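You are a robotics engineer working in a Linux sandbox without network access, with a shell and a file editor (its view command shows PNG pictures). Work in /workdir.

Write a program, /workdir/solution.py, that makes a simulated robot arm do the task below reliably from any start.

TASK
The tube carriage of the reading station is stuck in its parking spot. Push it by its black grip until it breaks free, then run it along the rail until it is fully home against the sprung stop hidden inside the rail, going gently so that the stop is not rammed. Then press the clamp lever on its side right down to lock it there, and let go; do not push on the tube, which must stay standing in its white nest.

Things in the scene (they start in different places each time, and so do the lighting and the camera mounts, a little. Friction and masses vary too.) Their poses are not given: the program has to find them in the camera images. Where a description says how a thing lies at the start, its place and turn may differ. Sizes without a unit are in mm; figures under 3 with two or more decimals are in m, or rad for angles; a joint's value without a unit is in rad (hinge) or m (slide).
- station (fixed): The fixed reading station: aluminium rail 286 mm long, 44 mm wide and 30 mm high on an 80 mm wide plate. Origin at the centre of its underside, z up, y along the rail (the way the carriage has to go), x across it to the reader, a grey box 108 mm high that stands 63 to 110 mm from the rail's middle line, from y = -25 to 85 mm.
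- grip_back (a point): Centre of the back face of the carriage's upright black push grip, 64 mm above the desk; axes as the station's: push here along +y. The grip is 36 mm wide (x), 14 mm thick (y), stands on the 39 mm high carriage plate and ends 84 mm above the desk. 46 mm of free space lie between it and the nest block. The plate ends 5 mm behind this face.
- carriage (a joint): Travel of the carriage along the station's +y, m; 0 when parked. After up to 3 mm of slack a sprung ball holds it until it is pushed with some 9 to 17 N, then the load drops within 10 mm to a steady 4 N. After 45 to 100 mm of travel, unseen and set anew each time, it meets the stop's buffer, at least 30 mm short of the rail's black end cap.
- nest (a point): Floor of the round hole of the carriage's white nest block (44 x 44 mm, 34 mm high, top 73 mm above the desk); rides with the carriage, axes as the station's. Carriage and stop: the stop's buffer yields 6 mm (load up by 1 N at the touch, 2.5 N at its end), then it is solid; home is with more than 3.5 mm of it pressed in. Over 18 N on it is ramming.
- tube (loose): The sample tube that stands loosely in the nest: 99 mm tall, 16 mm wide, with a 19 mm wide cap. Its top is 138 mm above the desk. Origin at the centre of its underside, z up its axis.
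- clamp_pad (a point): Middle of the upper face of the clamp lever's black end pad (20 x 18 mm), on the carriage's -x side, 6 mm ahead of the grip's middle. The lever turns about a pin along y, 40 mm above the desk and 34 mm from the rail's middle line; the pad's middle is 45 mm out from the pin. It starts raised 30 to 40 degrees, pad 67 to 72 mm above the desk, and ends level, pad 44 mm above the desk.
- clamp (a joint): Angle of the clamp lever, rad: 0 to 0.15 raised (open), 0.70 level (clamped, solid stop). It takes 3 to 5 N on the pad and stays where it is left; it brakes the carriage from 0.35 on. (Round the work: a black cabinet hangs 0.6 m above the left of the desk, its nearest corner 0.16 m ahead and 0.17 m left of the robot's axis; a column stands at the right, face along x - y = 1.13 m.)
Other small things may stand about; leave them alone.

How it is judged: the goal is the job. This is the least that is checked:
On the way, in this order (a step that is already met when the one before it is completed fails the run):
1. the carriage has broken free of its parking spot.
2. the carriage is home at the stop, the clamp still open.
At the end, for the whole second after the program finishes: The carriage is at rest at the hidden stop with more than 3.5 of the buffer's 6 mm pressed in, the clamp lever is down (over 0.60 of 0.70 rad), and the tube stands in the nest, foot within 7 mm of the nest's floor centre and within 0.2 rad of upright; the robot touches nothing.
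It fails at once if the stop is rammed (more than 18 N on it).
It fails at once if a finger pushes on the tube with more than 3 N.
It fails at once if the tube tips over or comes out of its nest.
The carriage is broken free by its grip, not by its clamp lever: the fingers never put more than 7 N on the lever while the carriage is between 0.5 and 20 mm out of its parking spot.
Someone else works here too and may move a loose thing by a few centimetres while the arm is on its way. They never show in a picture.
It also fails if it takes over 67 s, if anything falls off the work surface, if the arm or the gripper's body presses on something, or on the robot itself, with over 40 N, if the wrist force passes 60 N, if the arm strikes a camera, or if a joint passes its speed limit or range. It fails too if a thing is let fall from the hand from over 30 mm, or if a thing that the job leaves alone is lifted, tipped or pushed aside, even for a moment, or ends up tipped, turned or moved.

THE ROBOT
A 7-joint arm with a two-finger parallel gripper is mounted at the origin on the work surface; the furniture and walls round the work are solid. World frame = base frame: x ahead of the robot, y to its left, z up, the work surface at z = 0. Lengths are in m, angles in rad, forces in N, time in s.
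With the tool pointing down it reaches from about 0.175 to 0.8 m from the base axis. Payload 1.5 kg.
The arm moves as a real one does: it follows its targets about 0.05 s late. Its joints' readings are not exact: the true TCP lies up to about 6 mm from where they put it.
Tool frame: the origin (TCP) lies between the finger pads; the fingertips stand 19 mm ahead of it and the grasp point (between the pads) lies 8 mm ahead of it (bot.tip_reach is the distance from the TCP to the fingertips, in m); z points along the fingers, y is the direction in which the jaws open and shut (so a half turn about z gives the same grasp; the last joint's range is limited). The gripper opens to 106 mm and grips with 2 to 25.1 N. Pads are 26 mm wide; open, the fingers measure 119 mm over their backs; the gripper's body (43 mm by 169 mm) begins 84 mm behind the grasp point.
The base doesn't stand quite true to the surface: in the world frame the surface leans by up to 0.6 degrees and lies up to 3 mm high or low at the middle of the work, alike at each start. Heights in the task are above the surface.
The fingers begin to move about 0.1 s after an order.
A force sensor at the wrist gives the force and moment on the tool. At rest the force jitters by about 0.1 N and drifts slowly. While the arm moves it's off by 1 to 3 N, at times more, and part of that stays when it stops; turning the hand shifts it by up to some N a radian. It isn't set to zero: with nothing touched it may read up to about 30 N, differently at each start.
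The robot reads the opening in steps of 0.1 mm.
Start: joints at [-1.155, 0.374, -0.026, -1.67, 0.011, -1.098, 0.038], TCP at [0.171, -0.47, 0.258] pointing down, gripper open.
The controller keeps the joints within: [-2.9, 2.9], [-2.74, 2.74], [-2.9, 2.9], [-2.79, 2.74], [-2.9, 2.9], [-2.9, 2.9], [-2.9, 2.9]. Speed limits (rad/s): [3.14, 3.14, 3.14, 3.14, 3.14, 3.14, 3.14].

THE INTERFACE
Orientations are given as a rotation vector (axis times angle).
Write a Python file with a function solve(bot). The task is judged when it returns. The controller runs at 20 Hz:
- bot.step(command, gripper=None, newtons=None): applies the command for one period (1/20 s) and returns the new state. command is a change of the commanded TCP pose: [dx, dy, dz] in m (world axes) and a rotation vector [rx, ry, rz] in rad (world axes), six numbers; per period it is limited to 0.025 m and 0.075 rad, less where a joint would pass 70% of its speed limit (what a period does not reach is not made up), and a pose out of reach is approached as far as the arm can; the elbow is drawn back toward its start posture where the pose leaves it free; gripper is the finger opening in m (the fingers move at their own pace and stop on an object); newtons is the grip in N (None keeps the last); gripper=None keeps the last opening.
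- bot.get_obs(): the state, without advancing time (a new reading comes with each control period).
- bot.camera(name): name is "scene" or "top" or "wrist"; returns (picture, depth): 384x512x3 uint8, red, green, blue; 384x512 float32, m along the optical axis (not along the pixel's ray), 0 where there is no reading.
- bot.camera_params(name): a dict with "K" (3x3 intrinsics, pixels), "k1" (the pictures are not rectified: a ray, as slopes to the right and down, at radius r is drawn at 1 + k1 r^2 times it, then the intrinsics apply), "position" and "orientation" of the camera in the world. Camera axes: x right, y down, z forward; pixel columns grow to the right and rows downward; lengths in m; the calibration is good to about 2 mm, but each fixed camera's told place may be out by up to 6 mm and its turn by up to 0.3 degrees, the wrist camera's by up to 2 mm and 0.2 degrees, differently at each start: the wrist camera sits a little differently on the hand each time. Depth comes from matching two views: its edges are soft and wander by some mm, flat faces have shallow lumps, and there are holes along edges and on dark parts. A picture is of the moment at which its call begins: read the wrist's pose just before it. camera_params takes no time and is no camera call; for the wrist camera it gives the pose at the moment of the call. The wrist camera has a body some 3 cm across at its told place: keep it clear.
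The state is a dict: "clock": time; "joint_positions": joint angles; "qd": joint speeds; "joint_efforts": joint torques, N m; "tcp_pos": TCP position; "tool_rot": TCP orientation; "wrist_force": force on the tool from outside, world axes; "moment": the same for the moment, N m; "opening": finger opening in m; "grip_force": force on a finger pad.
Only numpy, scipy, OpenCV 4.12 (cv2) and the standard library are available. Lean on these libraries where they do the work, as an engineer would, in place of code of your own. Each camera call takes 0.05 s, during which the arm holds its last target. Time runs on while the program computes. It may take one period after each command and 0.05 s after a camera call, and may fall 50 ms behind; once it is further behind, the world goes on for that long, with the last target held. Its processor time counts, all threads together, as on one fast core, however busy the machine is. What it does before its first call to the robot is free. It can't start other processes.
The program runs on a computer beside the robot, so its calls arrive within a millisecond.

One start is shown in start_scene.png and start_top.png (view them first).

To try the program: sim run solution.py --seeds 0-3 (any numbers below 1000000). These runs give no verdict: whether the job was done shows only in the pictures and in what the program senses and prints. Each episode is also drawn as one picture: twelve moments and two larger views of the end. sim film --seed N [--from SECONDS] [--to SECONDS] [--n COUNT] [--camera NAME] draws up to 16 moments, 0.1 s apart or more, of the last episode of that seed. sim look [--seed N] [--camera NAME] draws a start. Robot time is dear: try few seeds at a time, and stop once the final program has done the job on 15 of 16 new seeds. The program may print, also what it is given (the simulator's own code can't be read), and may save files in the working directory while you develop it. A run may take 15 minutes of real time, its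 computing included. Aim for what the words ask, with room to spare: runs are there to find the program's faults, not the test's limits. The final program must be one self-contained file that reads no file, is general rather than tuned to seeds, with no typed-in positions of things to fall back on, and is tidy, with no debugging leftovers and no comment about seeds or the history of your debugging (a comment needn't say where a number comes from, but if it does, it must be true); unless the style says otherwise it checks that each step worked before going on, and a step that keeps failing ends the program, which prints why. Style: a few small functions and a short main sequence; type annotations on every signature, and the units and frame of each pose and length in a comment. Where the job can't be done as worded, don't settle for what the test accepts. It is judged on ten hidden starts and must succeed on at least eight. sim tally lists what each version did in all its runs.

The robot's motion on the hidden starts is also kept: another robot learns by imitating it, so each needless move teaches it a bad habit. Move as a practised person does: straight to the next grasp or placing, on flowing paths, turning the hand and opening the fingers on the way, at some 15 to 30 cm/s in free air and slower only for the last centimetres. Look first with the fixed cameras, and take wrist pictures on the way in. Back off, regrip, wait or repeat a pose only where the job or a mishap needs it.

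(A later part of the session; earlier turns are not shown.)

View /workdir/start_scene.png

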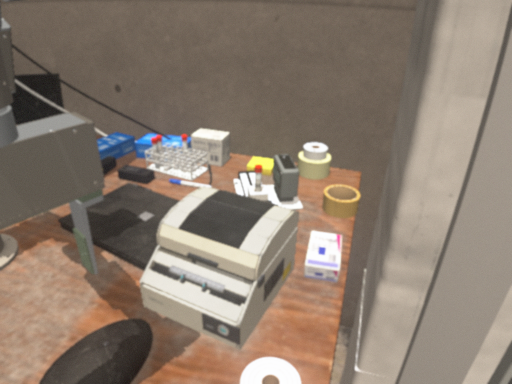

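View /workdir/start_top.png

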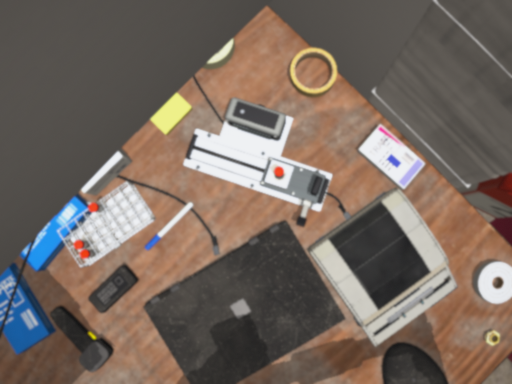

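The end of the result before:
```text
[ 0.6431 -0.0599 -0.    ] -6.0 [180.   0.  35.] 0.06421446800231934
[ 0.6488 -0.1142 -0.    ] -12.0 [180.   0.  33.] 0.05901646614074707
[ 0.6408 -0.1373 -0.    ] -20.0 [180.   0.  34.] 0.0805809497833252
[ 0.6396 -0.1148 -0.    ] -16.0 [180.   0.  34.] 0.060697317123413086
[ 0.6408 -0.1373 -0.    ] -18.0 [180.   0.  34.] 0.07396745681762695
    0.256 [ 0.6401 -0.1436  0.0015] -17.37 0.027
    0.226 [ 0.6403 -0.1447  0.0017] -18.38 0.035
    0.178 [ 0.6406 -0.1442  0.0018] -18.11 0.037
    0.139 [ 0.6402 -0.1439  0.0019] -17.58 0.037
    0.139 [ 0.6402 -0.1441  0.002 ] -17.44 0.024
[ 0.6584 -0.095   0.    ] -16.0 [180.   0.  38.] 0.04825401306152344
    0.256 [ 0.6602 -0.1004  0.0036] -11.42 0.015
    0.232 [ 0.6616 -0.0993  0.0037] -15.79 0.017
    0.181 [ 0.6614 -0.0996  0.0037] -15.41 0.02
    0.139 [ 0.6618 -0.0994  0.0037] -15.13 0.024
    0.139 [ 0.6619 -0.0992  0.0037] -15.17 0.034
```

```bash
cd /workdir; cat > dev/wrap.py <<'E'

import pickle as _pk, time as _tm, sys as _sys
_solve = solve
class _Proxy:
    def __init__(s,b): s.b=b; s.tip_reach=b.tip_reach; s.log=[]; s.pics=[]; s.cmd=np.zeros(3); s.loc={}
    def get_obs(s): return s.b.get_obs()
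    def camera_params(s,n): return s.b.camera_params(n)
    def camera(s,n):
        p=s.b.camera_params(n); r=s.b.camera(n); s.pics.append((p,)+tuple(r)); return r
    def step(s,c,**k):
        o=s.b.step(c,**k); s.cmd=s.cmd+c[:3]
        f=_sys._getframe(); names=[]
        while f is not None and f.f_code.co_name!='solve': names.append(f.f_code.co_name); f=f.f_back
        s.loc.update({k:(v.origin,v.axes) for k,v in f.f_locals.items() if isinstance(v,Carriage)})
        s.log.append((names[-1],s.cmd,o)); return o
def solve(bot):
    p=_Proxy(bot); _solve(p)
    n='/workdir/dev/r_%d.pkl'%int(_tm.time()*1000); print(n)
    _pk.dump(dict(log=p.log,pics=p.pics,loc=p.loc),open(n,'wb'))
E
cat > dev/show.py <<'E'
import pickle,sys,glob,numpy as np
f=sorted(glob.glob('dev/r_*.pkl'))[int(sys.argv[1])]
D=pickle.load(open(f,'rb'));o,A=D['loc']['parked'];print(f,D['loc'].keys())
np.set_printoptions(suppress=True,precision=1,linewidth=150,floatmode='fixed')
L=D['log'];p0=L[0][2]['tcp_pos']
f0=[l for l in L if l[0]=='reach_grip'][-1][2]['wrist_force']
t0=float(sys.argv[2])
for n,c,ob in L:
    if ob['clock']>=t0: print(n[:5],'%.2f'%ob['clock'],((p0+c-o)@A-[0,0,.019])*1e3,((ob['tcp_pos']-o)@A-[0,0,.019])*1e3,(ob['wrist_force']-f0)@A)
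E
cat solution.py dev/wrap.py > dev/t.py; sim run dev/t.py --seeds 2; python3 dev/show.py -1 2
```

```text
seed 2: ran (12.4 s)
  peaks (forces smoothed over 0.04 s; joint_speed as a share of its limit): {'wrist_N': 12.78, 'joint_speed': 0.27}
  printed:
    /workdir/dev/r_1799216022060.pkl
seed 2 drawn, picture: /workdir/pics/film_7_2.png
1 run
dev/r_1799216022060.pkl dict_keys(['rough', 'parked', 'home'])
reach 2.00 [  -8.0 -102.7  195.2] [ -13.8 -106.6  207.8] [-2.0  2.4  1.7]
reach 2.05 [  -5.3 -100.1  183.6] [ -7.3 -98.1 197.3] [1.8 1.6 2.1]
reach 2.10 [ -4.7 -99.7 172.9] [ -5.1 -93.5 184.4] [ 0.9  3.3 -0.6]
reach 2.15 [  -4.6 -100.3  163.8] [ -5.3 -94.1 172.9] [-0.2  1.8 -0.7]
reach 2.20 [  -4.5 -100.8  156.3] [ -5.8 -97.4 163.9] [-1.0  2.2 -0.8]
reach 2.30 [  -4.2 -101.0  149.6] [  -7.1 -100.3  154.6] [-1.1  2.0 -0.3]
reach 2.35 [  -3.7 -101.0  143.1] [  -3.5 -101.0  154.1] [0.0 1.7 2.8]
reach 2.40 [  -3.8 -101.2  135.6] [  -1.9 -100.8  148.6] [-0.7  1.4  2.4]
reach 2.45 [  -4.0 -101.6  128.0] [  -3.6 -100.7  139.3] [-1.0  1.1  0.3]
reach 2.50 [  -4.0 -102.1  120.6] [  -5.0 -101.3  130.3] [-0.5  1.1  0.1]
reach 2.55 [  -3.7 -102.8  113.6] [  -5.0 -102.1  122.9] [-1.2  0.7  1.2]
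reach 2.60 [  -3.4 -103.4  106.6] [  -4.3 -102.9  116.1] [0.0 1.4 1.1]
reach 2.65 [  -3.2 -103.9   99.6] [  -3.9 -103.7  109.3] [-0.3  1.6  0.2]
reach 2.70 [  -3.0 -104.4   92.6] [  -3.6 -104.4  102.3] [-0.5  0.8  0.5]
reach 2.75 [  -2.9 -104.9   85.6] [  -3.6 -105.1   95.2] [-0.6  2.1 -0.5]
reach 2.80 [  -2.7 -105.2   78.5] [  -3.5 -105.7   88.1] [-0.9  0.8 -0.8]
reach 2.85 [  -2.6 -105.4   71.5] [  -3.4 -106.1   81.0] [-1.2  1.5  0.5]
reach 2.90 [  -2.5 -105.2   65.2] [  -3.3 -106.2   74.0] [-1.5  2.0  0.1]
reach 2.95 [  -2.4 -104.5   60.4] [  -3.6 -106.1   67.4] [-0.2  0.7  0.6]
reach 3.00 [  -2.3 -102.8   57.7] [  -4.1 -105.5   62.1] [0.2 0.7 0.3]
reach 3.05 [  -2.1 -100.9   57.6] [  -4.4 -104.2   59.3] [0.0 0.0 0.0]
push_ 3.10 [ -2.1 -99.9  57.6] [  -4.5 -101.7   59.2] [-0.2  1.5 -0.1]
push_ 3.15 [ -2.1 -98.9  57.6] [ -3.9 -99.2  60.3] [0.2 1.5 1.5]
push_ 3.20 [ -2.1 -97.9  57.6] [ -3.3 -97.9  60.5] [0.0 1.3 1.0]
push_ 3.25 [ -2.1 -96.9  57.6] [ -3.7 -97.7  60.5] [-0.4  1.0  0.6]
push_ 3.30 [ -2.1 -95.9  57.6] [ -3.6 -97.7  60.9] [0.1 0.6 0.9]
push_ 3.35 [ -2.1 -94.9  57.6] [ -3.2 -97.0  61.4] [0.5 0.7 1.3]
push_ 3.40 [ -2.1 -93.9  57.6] [ -3.0 -95.7  61.6] [0.0 1.2 0.8]
push_ 3.45 [ -2.1 -92.9  57.6] [ -3.0 -94.4  61.7] [-0.5  1.5  0.4]
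push_ 3.50 [ -2.1 -91.9  57.6] [ -3.1 -94.3  61.8] [ 0.1 -0.2 -0.3]
push_ 3.55 [ -2.1 -90.9  57.6] [ -3.1 -94.3  61.8] [ 0.2 -0.5  0.3]
push_ 3.60 [ -2.1 -89.9  57.6] [ -3.1 -94.3  61.9] [ 0.1 -1.8  0.1]
push_ 3.65 [ -2.1 -88.9  57.6] [ -3.1 -94.2  61.8] [ 0.3 -2.9  0.2]
push_ 3.70 [ -2.1 -87.9  57.6] [ -3.1 -93.7  61.8] [ 0.2 -3.2  0.5]
push_ 3.75 [ -2.1 -86.9  57.6] [ -3.1 -92.3  61.8] [-0.4 -2.9  1.0]
push_ 3.80 [ -2.1 -85.9  57.6] [ -3.1 -91.5  61.9] [-0.1 -4.7  0.8]
push_ 3.85 [ -2.1 -84.9  57.6] [ -3.1 -91.4  61.9] [-0.2 -4.9  1.2]
push_ 3.90 [ -2.1 -83.9  57.6] [ -3.1 -91.3  61.9] [-0.0 -5.8  0.6]
push_ 3.95 [ -2.1 -82.9  57.6] [ -3.1 -91.2  62.0] [ 0.3 -6.6  0.4]
push_ 4.00 [ -2.1 -81.9  57.6] [ -3.1 -91.1  62.0] [ 0.4 -7.0  0.1]
push_ 4.05 [ -2.1 -80.9  57.6] [ -3.1 -91.1  62.1] [ 0.9 -8.2 -0.2]
push_ 4.10 [ -2.1 -79.9  57.6] [ -3.1 -91.0  62.1] [ 0.8 -8.9 -0.3]
push_ 4.15 [ -2.1 -78.9  57.6] [ -3.1 -91.0  62.1] [ 0.5 -9.3 -0.3]
push_ 4.20 [ -2.1 -77.9  57.6] [ -3.1 -90.8  62.2] [  0.7 -10.1  -0.5]
push_ 4.25 [ -2.1 -76.9  57.6] [ -3.1 -90.7  62.2] [  0.9 -10.7  -0.8]
push_ 4.30 [ -2.1 -75.9  57.6] [ -3.1 -90.6  62.2] [  1.2 -11.4  -0.9]
push_ 4.35 [ -2.1 -74.9  57.6] [ -3.2 -89.9  62.2] [  0.8 -10.7  -1.1]
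push_ 4.40 [ -2.1 -73.9  57.6] [ -3.1 -87.4  62.2] [ 0.1 -8.6 -0.4]
push_ 4.45 [ -2.1 -72.9  57.6] [ -3.0 -82.2  61.9] [-0.2 -2.9  0.9]
push_ 4.50 [ -2.1 -71.9  57.6] [ -2.8 -76.0  61.8] [-2.0 -1.3  3.2]
push_ 4.55 [ -2.1 -70.9  57.6] [ -2.8 -72.2  61.8] [-0.6 -0.8  1.6]
push_ 4.60 [ -2.1 -69.9  57.6] [ -2.8 -71.2  61.7] [-0.3 -1.6  2.2]
push_ 4.65 [ -2.1 -68.9  57.6] [ -2.7 -71.2  61.8] [-0.1 -2.2  2.2]
push_ 4.70 [ -2.1 -67.9  57.6] [ -2.8 -71.0  61.8] [-0.2 -3.0  2.5]
push_ 4.75 [ -2.1 -66.9  57.6] [ -2.8 -70.1  61.8] [ 0.1 -2.5  2.5]
push_ 4.80 [ -2.1 -65.9  57.6] [ -2.8 -68.8  61.8] [-0.0 -2.2  2.3]
push_ 4.85 [ -2.1 -64.9  57.6] [ -2.7 -67.3  61.8] [-0.3 -2.0  2.6]
push_ 4.90 [ -2.1 -63.9  57.6] [ -2.7 -65.9  61.7] [-0.3 -2.6  3.0]
push_ 4.95 [ -2.1 -62.9  57.6] [ -2.7 -64.8  61.8] [-0.5 -2.4  3.0]
push_ 5.00 [ -2.1 -61.9  57.6] [ -2.7 -63.8  61.7] [-0.6 -2.7  2.5]
push_ 5.05 [ -2.1 -60.9  57.6] [ -2.7 -62.8  61.7] [-0.8 -2.5  3.4]
push_ 5.10 [ -2.1 -59.9  57.6] [ -2.7 -61.8  61.7] [ 0.2 -2.7  3.2]
push_ 5.15 [ -2.1 -58.9  57.6] [ -2.7 -60.7  61.7] [-0.5 -3.0  3.8]
push_ 5.20 [ -2.1 -57.9  57.6] [ -2.7 -59.7  61.7] [-0.2 -2.4  3.6]
push_ 5.25 [ -2.1 -56.9  57.6] [ -2.6 -58.7  61.7] [-0.2 -2.3  4.4]
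push_ 5.30 [ -2.1 -55.9  57.6] [ -2.6 -57.7  61.7] [-0.5 -2.3  4.0]
push_ 5.35 [ -2.1 -54.9  57.6] [ -2.6 -56.7  61.7] [-0.4 -2.4  4.4]
push_ 5.40 [ -2.1 -53.9  57.6] [ -2.6 -55.7  61.6] [-0.7 -2.0  4.6]
push_ 5.45 [ -2.1 -52.9  57.6] [ -2.6 -54.6  61.6] [-0.2 -2.7  4.4]
push_ 5.50 [ -2.1 -51.9  57.6] [ -2.6 -53.6  61.5] [-0.8 -2.8  4.6]
push_ 5.55 [ -2.1 -50.9  57.6] [ -2.6 -52.6  61.5] [-0.5 -2.6  4.7]
push_ 5.60 [ -2.1 -49.9  57.6] [ -2.6 -51.6  61.4] [-0.3 -2.0  4.5]
push_ 5.65 [ -2.1 -48.9  57.6] [ -2.6 -50.6  61.3] [-0.0 -2.3  4.0]
push_ 5.70 [ -2.1 -47.9  57.6] [ -2.6 -49.6  61.3] [ 0.5 -2.4  4.5]
push_ 5.75 [ -2.1 -46.9  57.6] [ -2.6 -48.6  61.3] [ 0.6 -2.7  4.4]
push_ 5.80 [ -2.1 -45.9  57.6] [ -2.6 -47.5  61.4] [ 0.5 -2.5  4.3]
push_ 5.85 [ -2.1 -44.9  57.6] [ -2.5 -46.6  61.3] [ 0.3 -3.0  4.4]
push_ 5.90 [ -2.1 -43.9  57.6] [ -2.6 -45.6  61.3] [ 0.8 -2.8  4.3]
push_ 5.95 [ -2.1 -42.9  57.6] [ -2.6 -44.6  61.4] [ 0.3 -2.6  3.9]
push_ 6.00 [ -2.1 -41.9  57.6] [ -2.6 -43.6  61.4] [ 0.7 -2.7  4.0]
push_ 6.05 [ -2.1 -40.9  57.6] [ -2.6 -42.6  61.3] [ 0.2 -2.4  4.6]
push_ 6.10 [ -2.1 -39.9  57.6] [ -2.5 -41.5  61.4] [ 0.8 -2.3  3.8]
push_ 6.15 [ -2.1 -38.9  57.6] [ -2.5 -40.6  61.4] [ 0.9 -2.0  3.9]
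push_ 6.20 [ -2.1 -37.9  57.6] [ -2.5 -39.6  61.4] [ 1.4 -2.1  3.7]
push_ 6.25 [ -2.1 -36.9  57.6] [ -2.5 -38.6  61.4] [ 1.5 -2.9  4.0]
push_ 6.30 [ -2.1 -35.9  57.6] [ -2.5 -37.6  61.4] [ 2.1 -2.6  3.7]
push_ 6.35 [ -2.1 -34.9  57.6] [ -2.5 -36.6  61.4] [ 1.4 -1.9  3.8]
push_ 6.40 [ -2.1 -33.9  57.6] [ -2.5 -35.6  61.4] [ 1.5 -2.9  3.2]
push_ 6.45 [ -2.1 -32.9  57.6] [ -2.7 -34.6  61.2] [ 2.0 -2.5  3.5]
push_ 6.50 [ -2.1 -31.9  57.6] [ -2.8 -33.6  61.0] [ 1.8 -2.9  2.9]
push_ 6.55 [ -2.1 -30.9  57.6] [ -2.8 -32.6  61.1] [ 2.3 -2.5  2.6]
push_ 6.60 [ -2.1 -29.9  57.6] [ -2.8 -31.5  61.1] [ 1.9 -3.2  2.5]
push_ 6.65 [ -2.1 -28.9  57.6] [ -2.8 -30.6  61.1] [ 2.0 -2.8  2.0]
push_ 6.70 [ -2.1 -27.9  57.6] [ -2.8 -29.6  61.1] [ 2.4 -2.2  2.0]
push_ 6.75 [ -2.1 -26.9  57.6] [ -2.8 -28.6  61.1] [ 2.9 -2.0  2.2]
push_ 6.80 [ -2.1 -25.9  57.6] [ -2.8 -27.6  61.1] [ 3.1 -1.9  2.0]
push_ 6.85 [ -2.1 -24.9  57.6] [ -2.8 -26.5  61.1] [ 2.9 -2.4  2.4]
push_ 6.90 [ -2.1 -23.9  57.6] [ -2.8 -25.6  61.2] [ 2.6 -2.5  2.2]
push_ 6.95 [ -2.1 -22.9  57.6] [ -2.9 -24.6  61.1] [ 2.5 -2.4  1.8]
push_ 7.00 [ -2.1 -21.9  57.6] [ -3.2 -23.6  61.0] [ 2.7 -2.4  1.9]
push_ 7.05 [ -2.1 -20.9  57.6] [ -3.2 -22.6  61.0] [ 2.2 -2.3  1.7]
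push_ 7.10 [ -2.1 -19.9  57.6] [ -3.1 -21.6  61.1] [ 2.3 -2.5  1.8]
push_ 7.15 [ -2.1 -18.9  57.6] [ -3.2 -20.6  61.0] [ 2.8 -2.3  1.8]
push_ 7.20 [ -2.1 -17.9  57.6] [ -3.2 -19.6  61.0] [ 2.4 -2.6  1.5]
push_ 7.25 [ -2.1 -16.9  57.6] [ -3.1 -18.6  61.1] [ 2.1 -2.8  1.5]
push_ 7.30 [ -2.1 -15.9  57.6] [ -3.1 -17.6  61.1] [ 2.5 -2.5  1.5]
push_ 7.35 [ -2.1 -14.9  57.6] [ -3.1 -16.6  61.1] [ 1.8 -2.4  0.9]
push_ 7.40 [ -2.1 -13.9  57.6] [ -3.1 -15.6  61.1] [ 2.3 -2.4  0.8]
push_ 7.45 [ -2.1 -12.9  57.6] [ -3.1 -14.6  61.1] [ 2.6 -2.6  0.9]
push_ 7.50 [ -2.1 -11.9  57.6] [ -3.1 -13.7  61.1] [ 2.6 -2.4  0.7]
push_ 7.55 [ -2.1 -10.9  57.6] [ -3.1 -12.7  61.1] [ 2.7 -2.6  0.8]
push_ 7.60 [-2.1 -9.9 57.6] [ -3.1 -12.3  61.2] [ 2.7 -3.6  0.7]
push_ 7.65 [-2.1 -8.9 57.6] [ -3.1 -12.1  61.1] [ 2.6 -4.1  0.5]
push_ 7.70 [-2.1 -7.9 57.6] [ -3.1 -11.6  61.2] [ 2.6 -3.9  0.1]
push_ 7.75 [-2.1 -6.9 57.6] [ -3.1 -10.8  61.2] [ 2.7 -4.2 -0.1]
push_ 7.80 [-2.1 -5.9 57.6] [-3.1 -9.9 61.2] [ 2.4 -4.3  0.5]
push_ 7.85 [-2.1 -4.9 57.6] [-3.1 -9.1 61.2] [ 2.4 -5.0  0.2]
push_ 7.90 [-2.1 -3.9 57.6] [-3.0 -8.4 61.2] [ 2.3 -5.2  0.3]
push_ 7.95 [-2.1 -2.9 57.6] [-3.1 -7.8 61.2] [ 2.5 -5.2  0.3]
push_ 8.00 [-2.1 -1.9 57.6] [-3.0 -7.0 61.2] [ 2.9 -5.1  0.7]
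push_ 8.05 [-2.1 -0.9 57.6] [-3.0 -6.3 61.2] [ 2.9 -5.0  0.5]
push_ 8.10 [-2.1  0.1 57.6] [-3.0 -6.2 61.3] [ 3.2 -6.4  0.5]
push_ 8.15 [-2.1  1.1 57.6] [-3.0 -6.3 61.3] [ 3.1 -6.7  0.4]
push_ 8.20 [-2.1  2.1 57.6] [-3.1 -6.1 61.3] [ 3.2 -7.6  0.1]
push_ 8.25 [-2.1  3.1 57.6] [-3.1 -6.1 61.3] [ 3.0 -8.1 -0.1]
push_ 8.30 [-2.1  4.1 57.6] [-3.1 -6.0 61.3] [ 3.0 -8.7 -0.1]
press 8.35 [-2.1  3.1 57.8] [-3.1 -5.9 61.4] [ 3.3 -9.5 -0.2]
press 8.40 [-2.2  1.0 59.0] [-3.1 -6.0 61.4] [ 3.6 -8.5 -0.7]
press 8.45 [-2.7 -1.0 62.2] [-3.1 -5.9 61.4] [ 5.4 -7.3 -3.6]
press 8.50 [-4.2 -2.3 67.2] [-4.7 -6.1 62.9] [ 4.2 -5.5 -4.2]
press 8.55 [-6.8 -2.7 73.4] [-7.4 -6.0 67.3] [ 2.6 -3.2 -4.5]
press 8.60 [-10.2  -2.1  79.3] [-10.1  -5.8  73.4] [ 2.7 -4.2 -5.4]
press 8.65 [-14.4  -0.8  84.8] [-13.0  -5.6  80.2] [ 2.3 -4.5 -3.6]
press 8.70 [-19.0   0.9  89.6] [-16.4  -4.8  86.5] [ 3.0 -4.4 -2.9]
press 8.75 [-24.1   3.2  93.7] [-21.6   1.0  92.0] [ 1.2  1.4 -0.4]
press 8.80 [-29.6   5.8  97.0] [-26.8   7.4  96.6] [0.1 2.2 2.1]
press 8.85 [-35.3   8.9  99.4] [-32.3  11.3 100.2] [-0.8  1.6  1.4]
press 8.90 [-41.2  12.3 100.6] [-37.9  13.0 102.9] [-0.1  1.6  1.6]
press 8.95 [-47.0  16.0 100.1] [-43.6  15.0 104.4] [-1.2  0.2  0.7]
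press 9.00 [-52.0  19.8  97.2] [-49.2  18.9 104.2] [-2.1  0.5  1.7]
press 9.05 [-55.0  22.7  91.9] [-54.0  23.7 101.7] [-0.8  0.7  2.2]
press 9.10 [-55.9  24.1  86.5] [-56.9  27.8  96.8] [-1.0  1.3  1.2]
press 9.15 [-56.1  24.5  82.3] [-58.2  29.4  90.8] [0.7 1.3 0.1]
press 9.20 [-56.1  24.6  79.6] [-58.5  28.2  85.2] [ 0.5  2.5 -1.5]
press 9.25 [-56.1  24.6  77.6] [-58.5  25.8  81.7] [-0.2  1.5 -0.2]
press 9.30 [-56.1  24.6  75.6] [-57.9  24.6  80.1] [0.2 0.7 0.6]
press 9.35 [-56.1  24.6  73.6] [-57.0  24.9  79.0] [0.4 1.7 1.5]
press 9.40 [-56.1  24.6  71.6] [-56.7  25.1  77.2] [-0.2  1.8  1.3]
press 9.45 [-56.9  24.6  69.6] [-56.9  24.7  75.1] [0.3 1.6 1.1]
press 9.50 [-58.6  24.6  67.6] [-57.6  23.7  72.9] [0.3 0.6 0.2]
press 9.55 [-60.1  24.6  65.6] [-59.4  22.7  70.9] [0.3 1.1 0.2]
press 9.60 [-61.5  24.6  63.6] [-59.9  22.8  69.8] [1.0 0.8 3.4]
press 9.65 [-62.7  24.6  61.6] [-60.8  22.9  68.6] [1.5 0.6 4.1]
press 9.70 [-63.8  24.6  59.6] [-62.1  22.9  66.5] [1.7 0.6 3.8]
press 9.75 [-64.8  24.6  57.6] [-63.4  23.0  64.1] [1.6 0.5 2.8]
press 9.80 [-65.7  24.6  55.6] [-64.5  23.0  61.8] [1.5 0.2 2.8]
press 9.85 [-66.5  24.6  53.6] [-65.5  23.0  59.7] [1.5 0.8 3.0]
press 9.90 [-67.2  24.6  51.6] [-66.3  23.1  57.6] [1.7 0.1 3.0]
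press 9.95 [-67.7  24.6  49.9] [-66.9  23.0  55.6] [ 2.0 -0.1  2.9]
press 10.00 [-68.1  24.6  48.3] [-67.4  23.1  53.8] [1.8 0.3 3.8]
press 10.05 [-68.4  24.6  47.0] [-67.7  23.1  52.3] [2.5 0.3 3.8]
press 10.10 [-68.6  24.6  45.8] [-68.0  23.1  50.9] [ 3.0 -0.0  3.0]
press 10.15 [-68.8  24.6  44.8] [-68.4  23.2  49.8] [2.5 0.1 3.1]
press 10.20 [-68.9  24.6  43.8] [-68.9  23.4  48.7] [ 2.2 -0.4  3.6]
press 10.25 [-69.1  24.6  42.8] [-69.5  23.5  47.5] [ 2.3 -0.5  3.7]
press 10.30 [-69.2  24.6  41.8] [-69.7  23.6  46.5] [2.3 0.1 4.0]
press 10.35 [-69.2  24.6  40.8] [-69.7  23.6  46.2] [0.7 0.5 8.1]
press 10.40 [-69.2  24.6  39.8] [-69.6  23.6  46.1] [-0.4  0.5 12.0]
glide 10.45 [-69.2  24.6  40.8] [-69.7  23.6  46.0] [-0.8  0.8 14.4]
glide 10.50 [-69.2  24.6  43.3] [-69.7  23.6  46.1] [ 0.3  0.5 11.4]
glide 10.55 [-69.2  24.6  47.2] [-69.9  23.6  46.5] [4.1 0.7 1.4]
glide 10.60 [-69.2  24.6  52.6] [-75.3  23.8  47.3] [-1.7  1.1 -0.8]
glide 10.65 [-69.2  24.6  59.4] [-76.4  24.4  51.7] [-0.1  2.5 -1.8]
glide 10.70 [-69.2  24.6  66.3] [-74.3  24.2  60.0] [-0.3  3.6  0.3]
glide 10.75 [-69.2  24.6  73.3] [-72.2  23.7  69.1] [0.6 1.9 0.9]
glide 10.80 [-69.2  24.6  80.3] [-71.3  23.9  77.2] [-0.2  0.6  1.4]
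glide 10.85 [-69.2  24.6  87.0] [-71.3  24.5  84.4] [-0.5  0.7  1.1]
glide 10.90 [-69.2  24.6  92.4] [-71.1  24.5  91.3] [-0.4  1.1  2.5]
glide 10.95 [-69.2  24.6  96.4] [-70.4  24.2  97.4] [0.2 0.9 1.6]
glide 11.00 [-69.2  24.6  98.8] [-69.9  24.1 101.5] [-0.1  1.1  1.2]
glide 11.05 [-69.2  24.6  99.8] [-70.0  24.1 103.6] [-0.4  1.5  1.7]
```

View /workdir/pics/film_7_2.png

```bash
cd /workdir; python3 dev/show.py -1 0 | head -44; python3 - <<'E'
import pickle,glob,cv2,numpy as np
D=pickle.load(open(sorted(glob.glob('dev/r_*.pkl'))[-1],'rb'))
cv2.imwrite('dev/a.png',cv2.resize(np.hstack([p[1][...,::-1] for p in D['pics'][1:]]),None,fx=1.5,fy=1.5))
print(D['loc'])
E
```

View /workdir/dev/a.png

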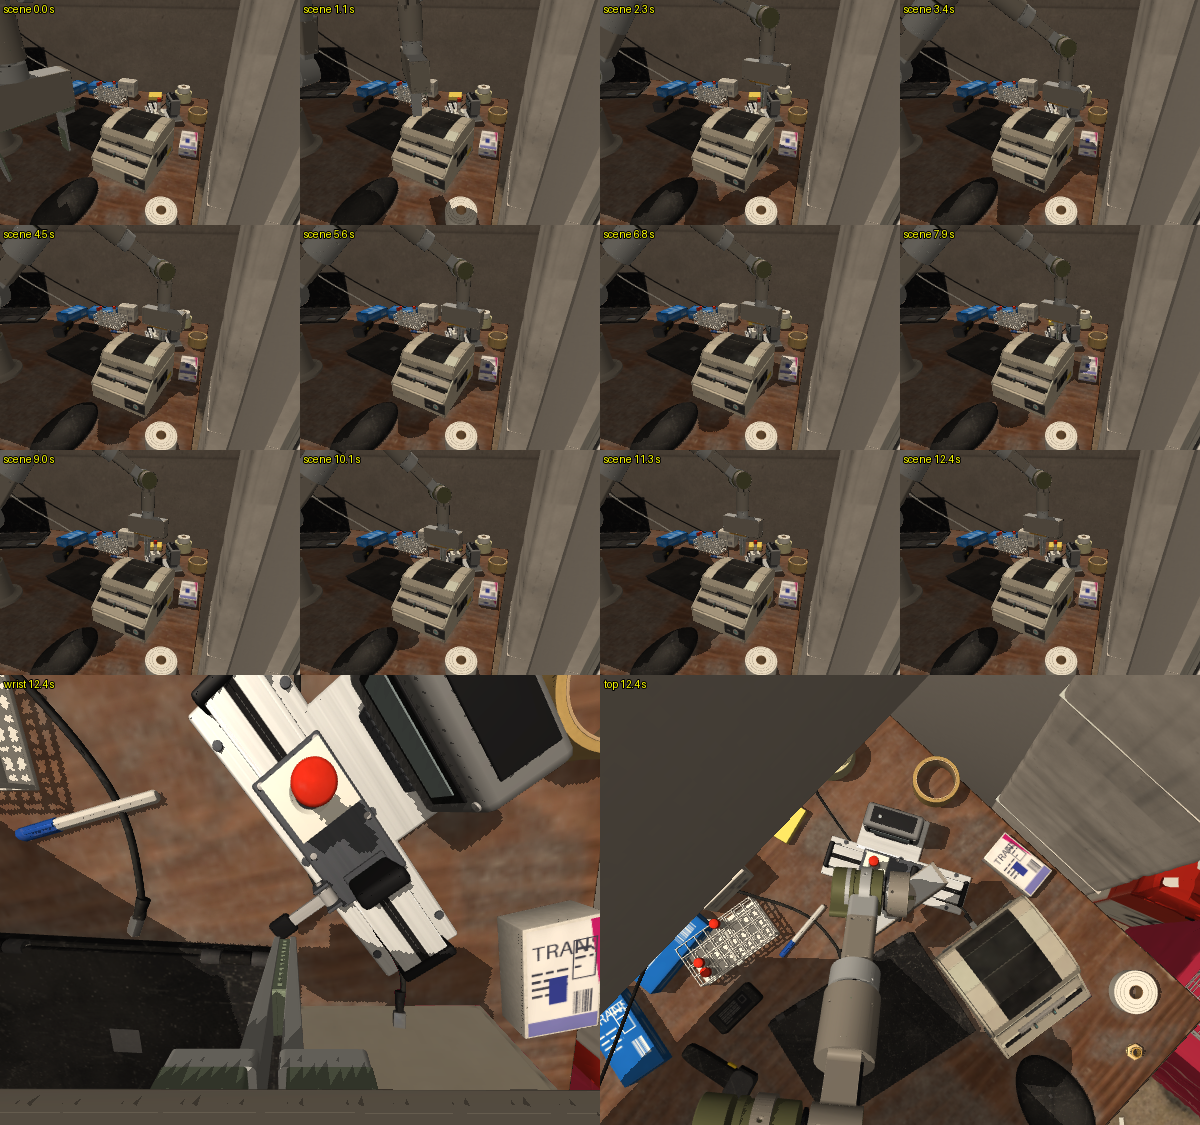

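```text
dev/r_1799216022060.pkl dict_keys(['rough', 'parked', 'home'])
reach 0.10 [-342.7 -452.1  233.0] [-344.6 -454.0  233.0] [ 1.5 -0.6  0.4]
reach 0.15 [-340.5 -449.8  233.0] [-344.1 -453.4  233.3] [ 0.3 -0.9  0.3]
reach 0.20 [-336.9 -446.0  233.0] [-341.4 -451.4  234.0] [ 0.5 -0.7  0.7]
reach 0.25 [-332.3 -441.0  232.8] [-337.5 -447.6  234.8] [ 1.7 -1.6  1.9]
reach 0.30 [-326.7 -435.0  232.5] [-332.6 -442.1  235.1] [ 0.6 -1.2  0.2]
reach 0.35 [-320.2 -428.0  232.2] [-326.7 -435.5  235.2] [-0.1 -1.7  0.1]
reach 0.40 [-312.6 -420.0  231.9] [-320.0 -428.2  235.2] [ 0.1 -0.8 -0.9]
reach 0.45 [-304.0 -410.9  231.6] [-312.3 -419.9  235.2] [ 2.2 -1.5 -0.8]
reach 0.50 [-294.5 -401.0  231.2] [-303.6 -410.7  234.9] [ 1.7 -1.1  0.4]
reach 0.55 [-284.9 -390.9  230.9] [-293.9 -400.6  234.6] [1.7 1.0 1.6]
reach 0.60 [-275.2 -380.8  230.7] [-283.8 -390.0  234.4] [0.0 0.2 0.8]
reach 0.65 [-265.7 -370.8  230.4] [-273.9 -379.6  234.2] [-0.4  1.5  1.0]
reach 0.70 [-256.1 -360.8  230.2] [-264.5 -369.6  233.9] [3.0 1.2 1.6]
reach 0.75 [-246.6 -350.7  230.1] [-255.0 -359.7  233.7] [ 2.0 -0.4  0.0]
reach 0.80 [-236.9 -340.7  229.9] [-245.4 -349.7  233.6] [ 1.1 -0.1  3.3]
reach 0.85 [-227.3 -330.6  229.8] [-236.2 -339.3  233.3] [1.7 0.3 0.8]
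reach 0.90 [-217.6 -320.5  229.6] [-227.1 -328.9  233.2] [ 3.0 -0.6  1.4]
reach 0.95 [-207.7 -310.5  229.5] [-217.4 -318.8  233.2] [1.0 0.4 1.0]
reach 1.00 [-197.9 -300.4  229.3] [-207.6 -308.8  233.1] [1.1 1.6 2.3]
reach 1.05 [-188.1 -290.3  229.2] [-197.8 -298.8  232.9] [ 1.3 -0.0  1.2]
reach 1.10 [-178.3 -280.2  229.0] [-188.1 -288.7  232.7] [1.5 0.6 1.5]
reach 1.15 [-168.5 -270.0  228.8] [-178.3 -278.6  232.5] [ 0.9 -0.2  2.9]
reach 1.20 [-158.6 -259.9  228.6] [-168.6 -268.5  232.3] [-0.6 -0.0  0.4]
reach 1.25 [-148.8 -249.7  228.4] [-158.8 -258.3  232.0] [ 0.7  0.1 -0.4]
reach 1.30 [-139.0 -239.6  228.2] [-149.0 -248.2  231.8] [ 1.8 -1.1 -0.0]
reach 1.35 [-129.2 -229.4  227.9] [-139.3 -238.0  231.4] [-1.2  0.1 -1.5]
reach 1.40 [-119.5 -219.2  227.5] [-129.5 -227.9  231.0] [ 2.4 -0.3 -1.7]
reach 1.45 [-109.7 -209.0  227.1] [-119.8 -217.7  230.6] [ 0.4  2.0 -1.6]
reach 1.50 [ -99.9 -198.8  226.6] [-110.0 -207.5  230.1] [ 1.5  0.6 -0.7]
reach 1.55 [ -90.1 -188.6  226.0] [-100.3 -197.3  229.5] [ 0.3  2.3 -0.7]
reach 1.60 [ -80.3 -178.4  225.2] [ -90.6 -187.2  228.8] [-0.1  2.9  0.0]
reach 1.65 [ -70.5 -168.2  224.3] [ -80.8 -177.0  228.0] [-0.6  1.4  0.4]
reach 1.70 [ -60.8 -158.0  223.1] [ -71.0 -166.9  227.0] [ 0.6  0.6 -0.4]
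reach 1.75 [ -51.1 -147.9  221.5] [ -61.3 -156.7  225.6] [0.1 0.1 0.3]
reach 1.80 [ -41.4 -137.8  219.4] [ -51.6 -146.6  223.9] [-0.7  1.5  0.3]
reach 1.85 [ -31.8 -127.8  216.5] [ -41.9 -136.5  221.8] [0.1 1.7 0.2]
reach 1.90 [ -22.6 -118.1  212.3] [ -32.2 -126.5  218.8] [-0.8  0.4  3.4]
reach 1.95 [ -14.1 -109.2  205.5] [ -22.6 -116.5  214.5] [-2.3  0.7  1.5]
reach 2.00 [  -8.0 -102.7  195.2] [ -13.8 -106.6  207.8] [-2.0  2.4  1.7]
reach 2.05 [  -5.3 -100.1  183.6] [ -7.3 -98.1 197.3] [1.8 1.6 2.1]
reach 2.10 [ -4.7 -99.7 172.9] [ -5.1 -93.5 184.4] [ 0.9  3.3 -0.6]
reach 2.15 [  -4.6 -100.3  163.8] [ -5.3 -94.1 172.9] [-0.2  1.8 -0.7]
reach 2.20 [  -4.5 -100.8  156.3] [ -5.8 -97.4 163.9] [-1.0  2.2 -0.8]
{'rough': (array([ 6.40775674e-01, -1.37289842e-01, -1.11022302e-16]), array([[ 0.95105652,  0.30901699,  0.        ],
       [-0.30901699,  0.95105652,  0.        ],
       [ 0.        ,  0.        ,  1.        ]])), 'parked': (array([ 0.64026471, -0.14443489,  0.00184271]), array([[ 0.95077713,  0.30987553,  0.        ],
       [-0.30987553,  0.95077713,  0.        ],
       [ 0.        ,  0.        ,  1.        ]])), 'home': (array([ 0.66818666, -0.05876323,  0.00184271]), array([[ 0.95077713,  0.30987553,  0.        ],
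       [-0.30987553,  0.95077713,  0.        ],
       [ 0.        ,  0.        ,  1.        ]]))}
```

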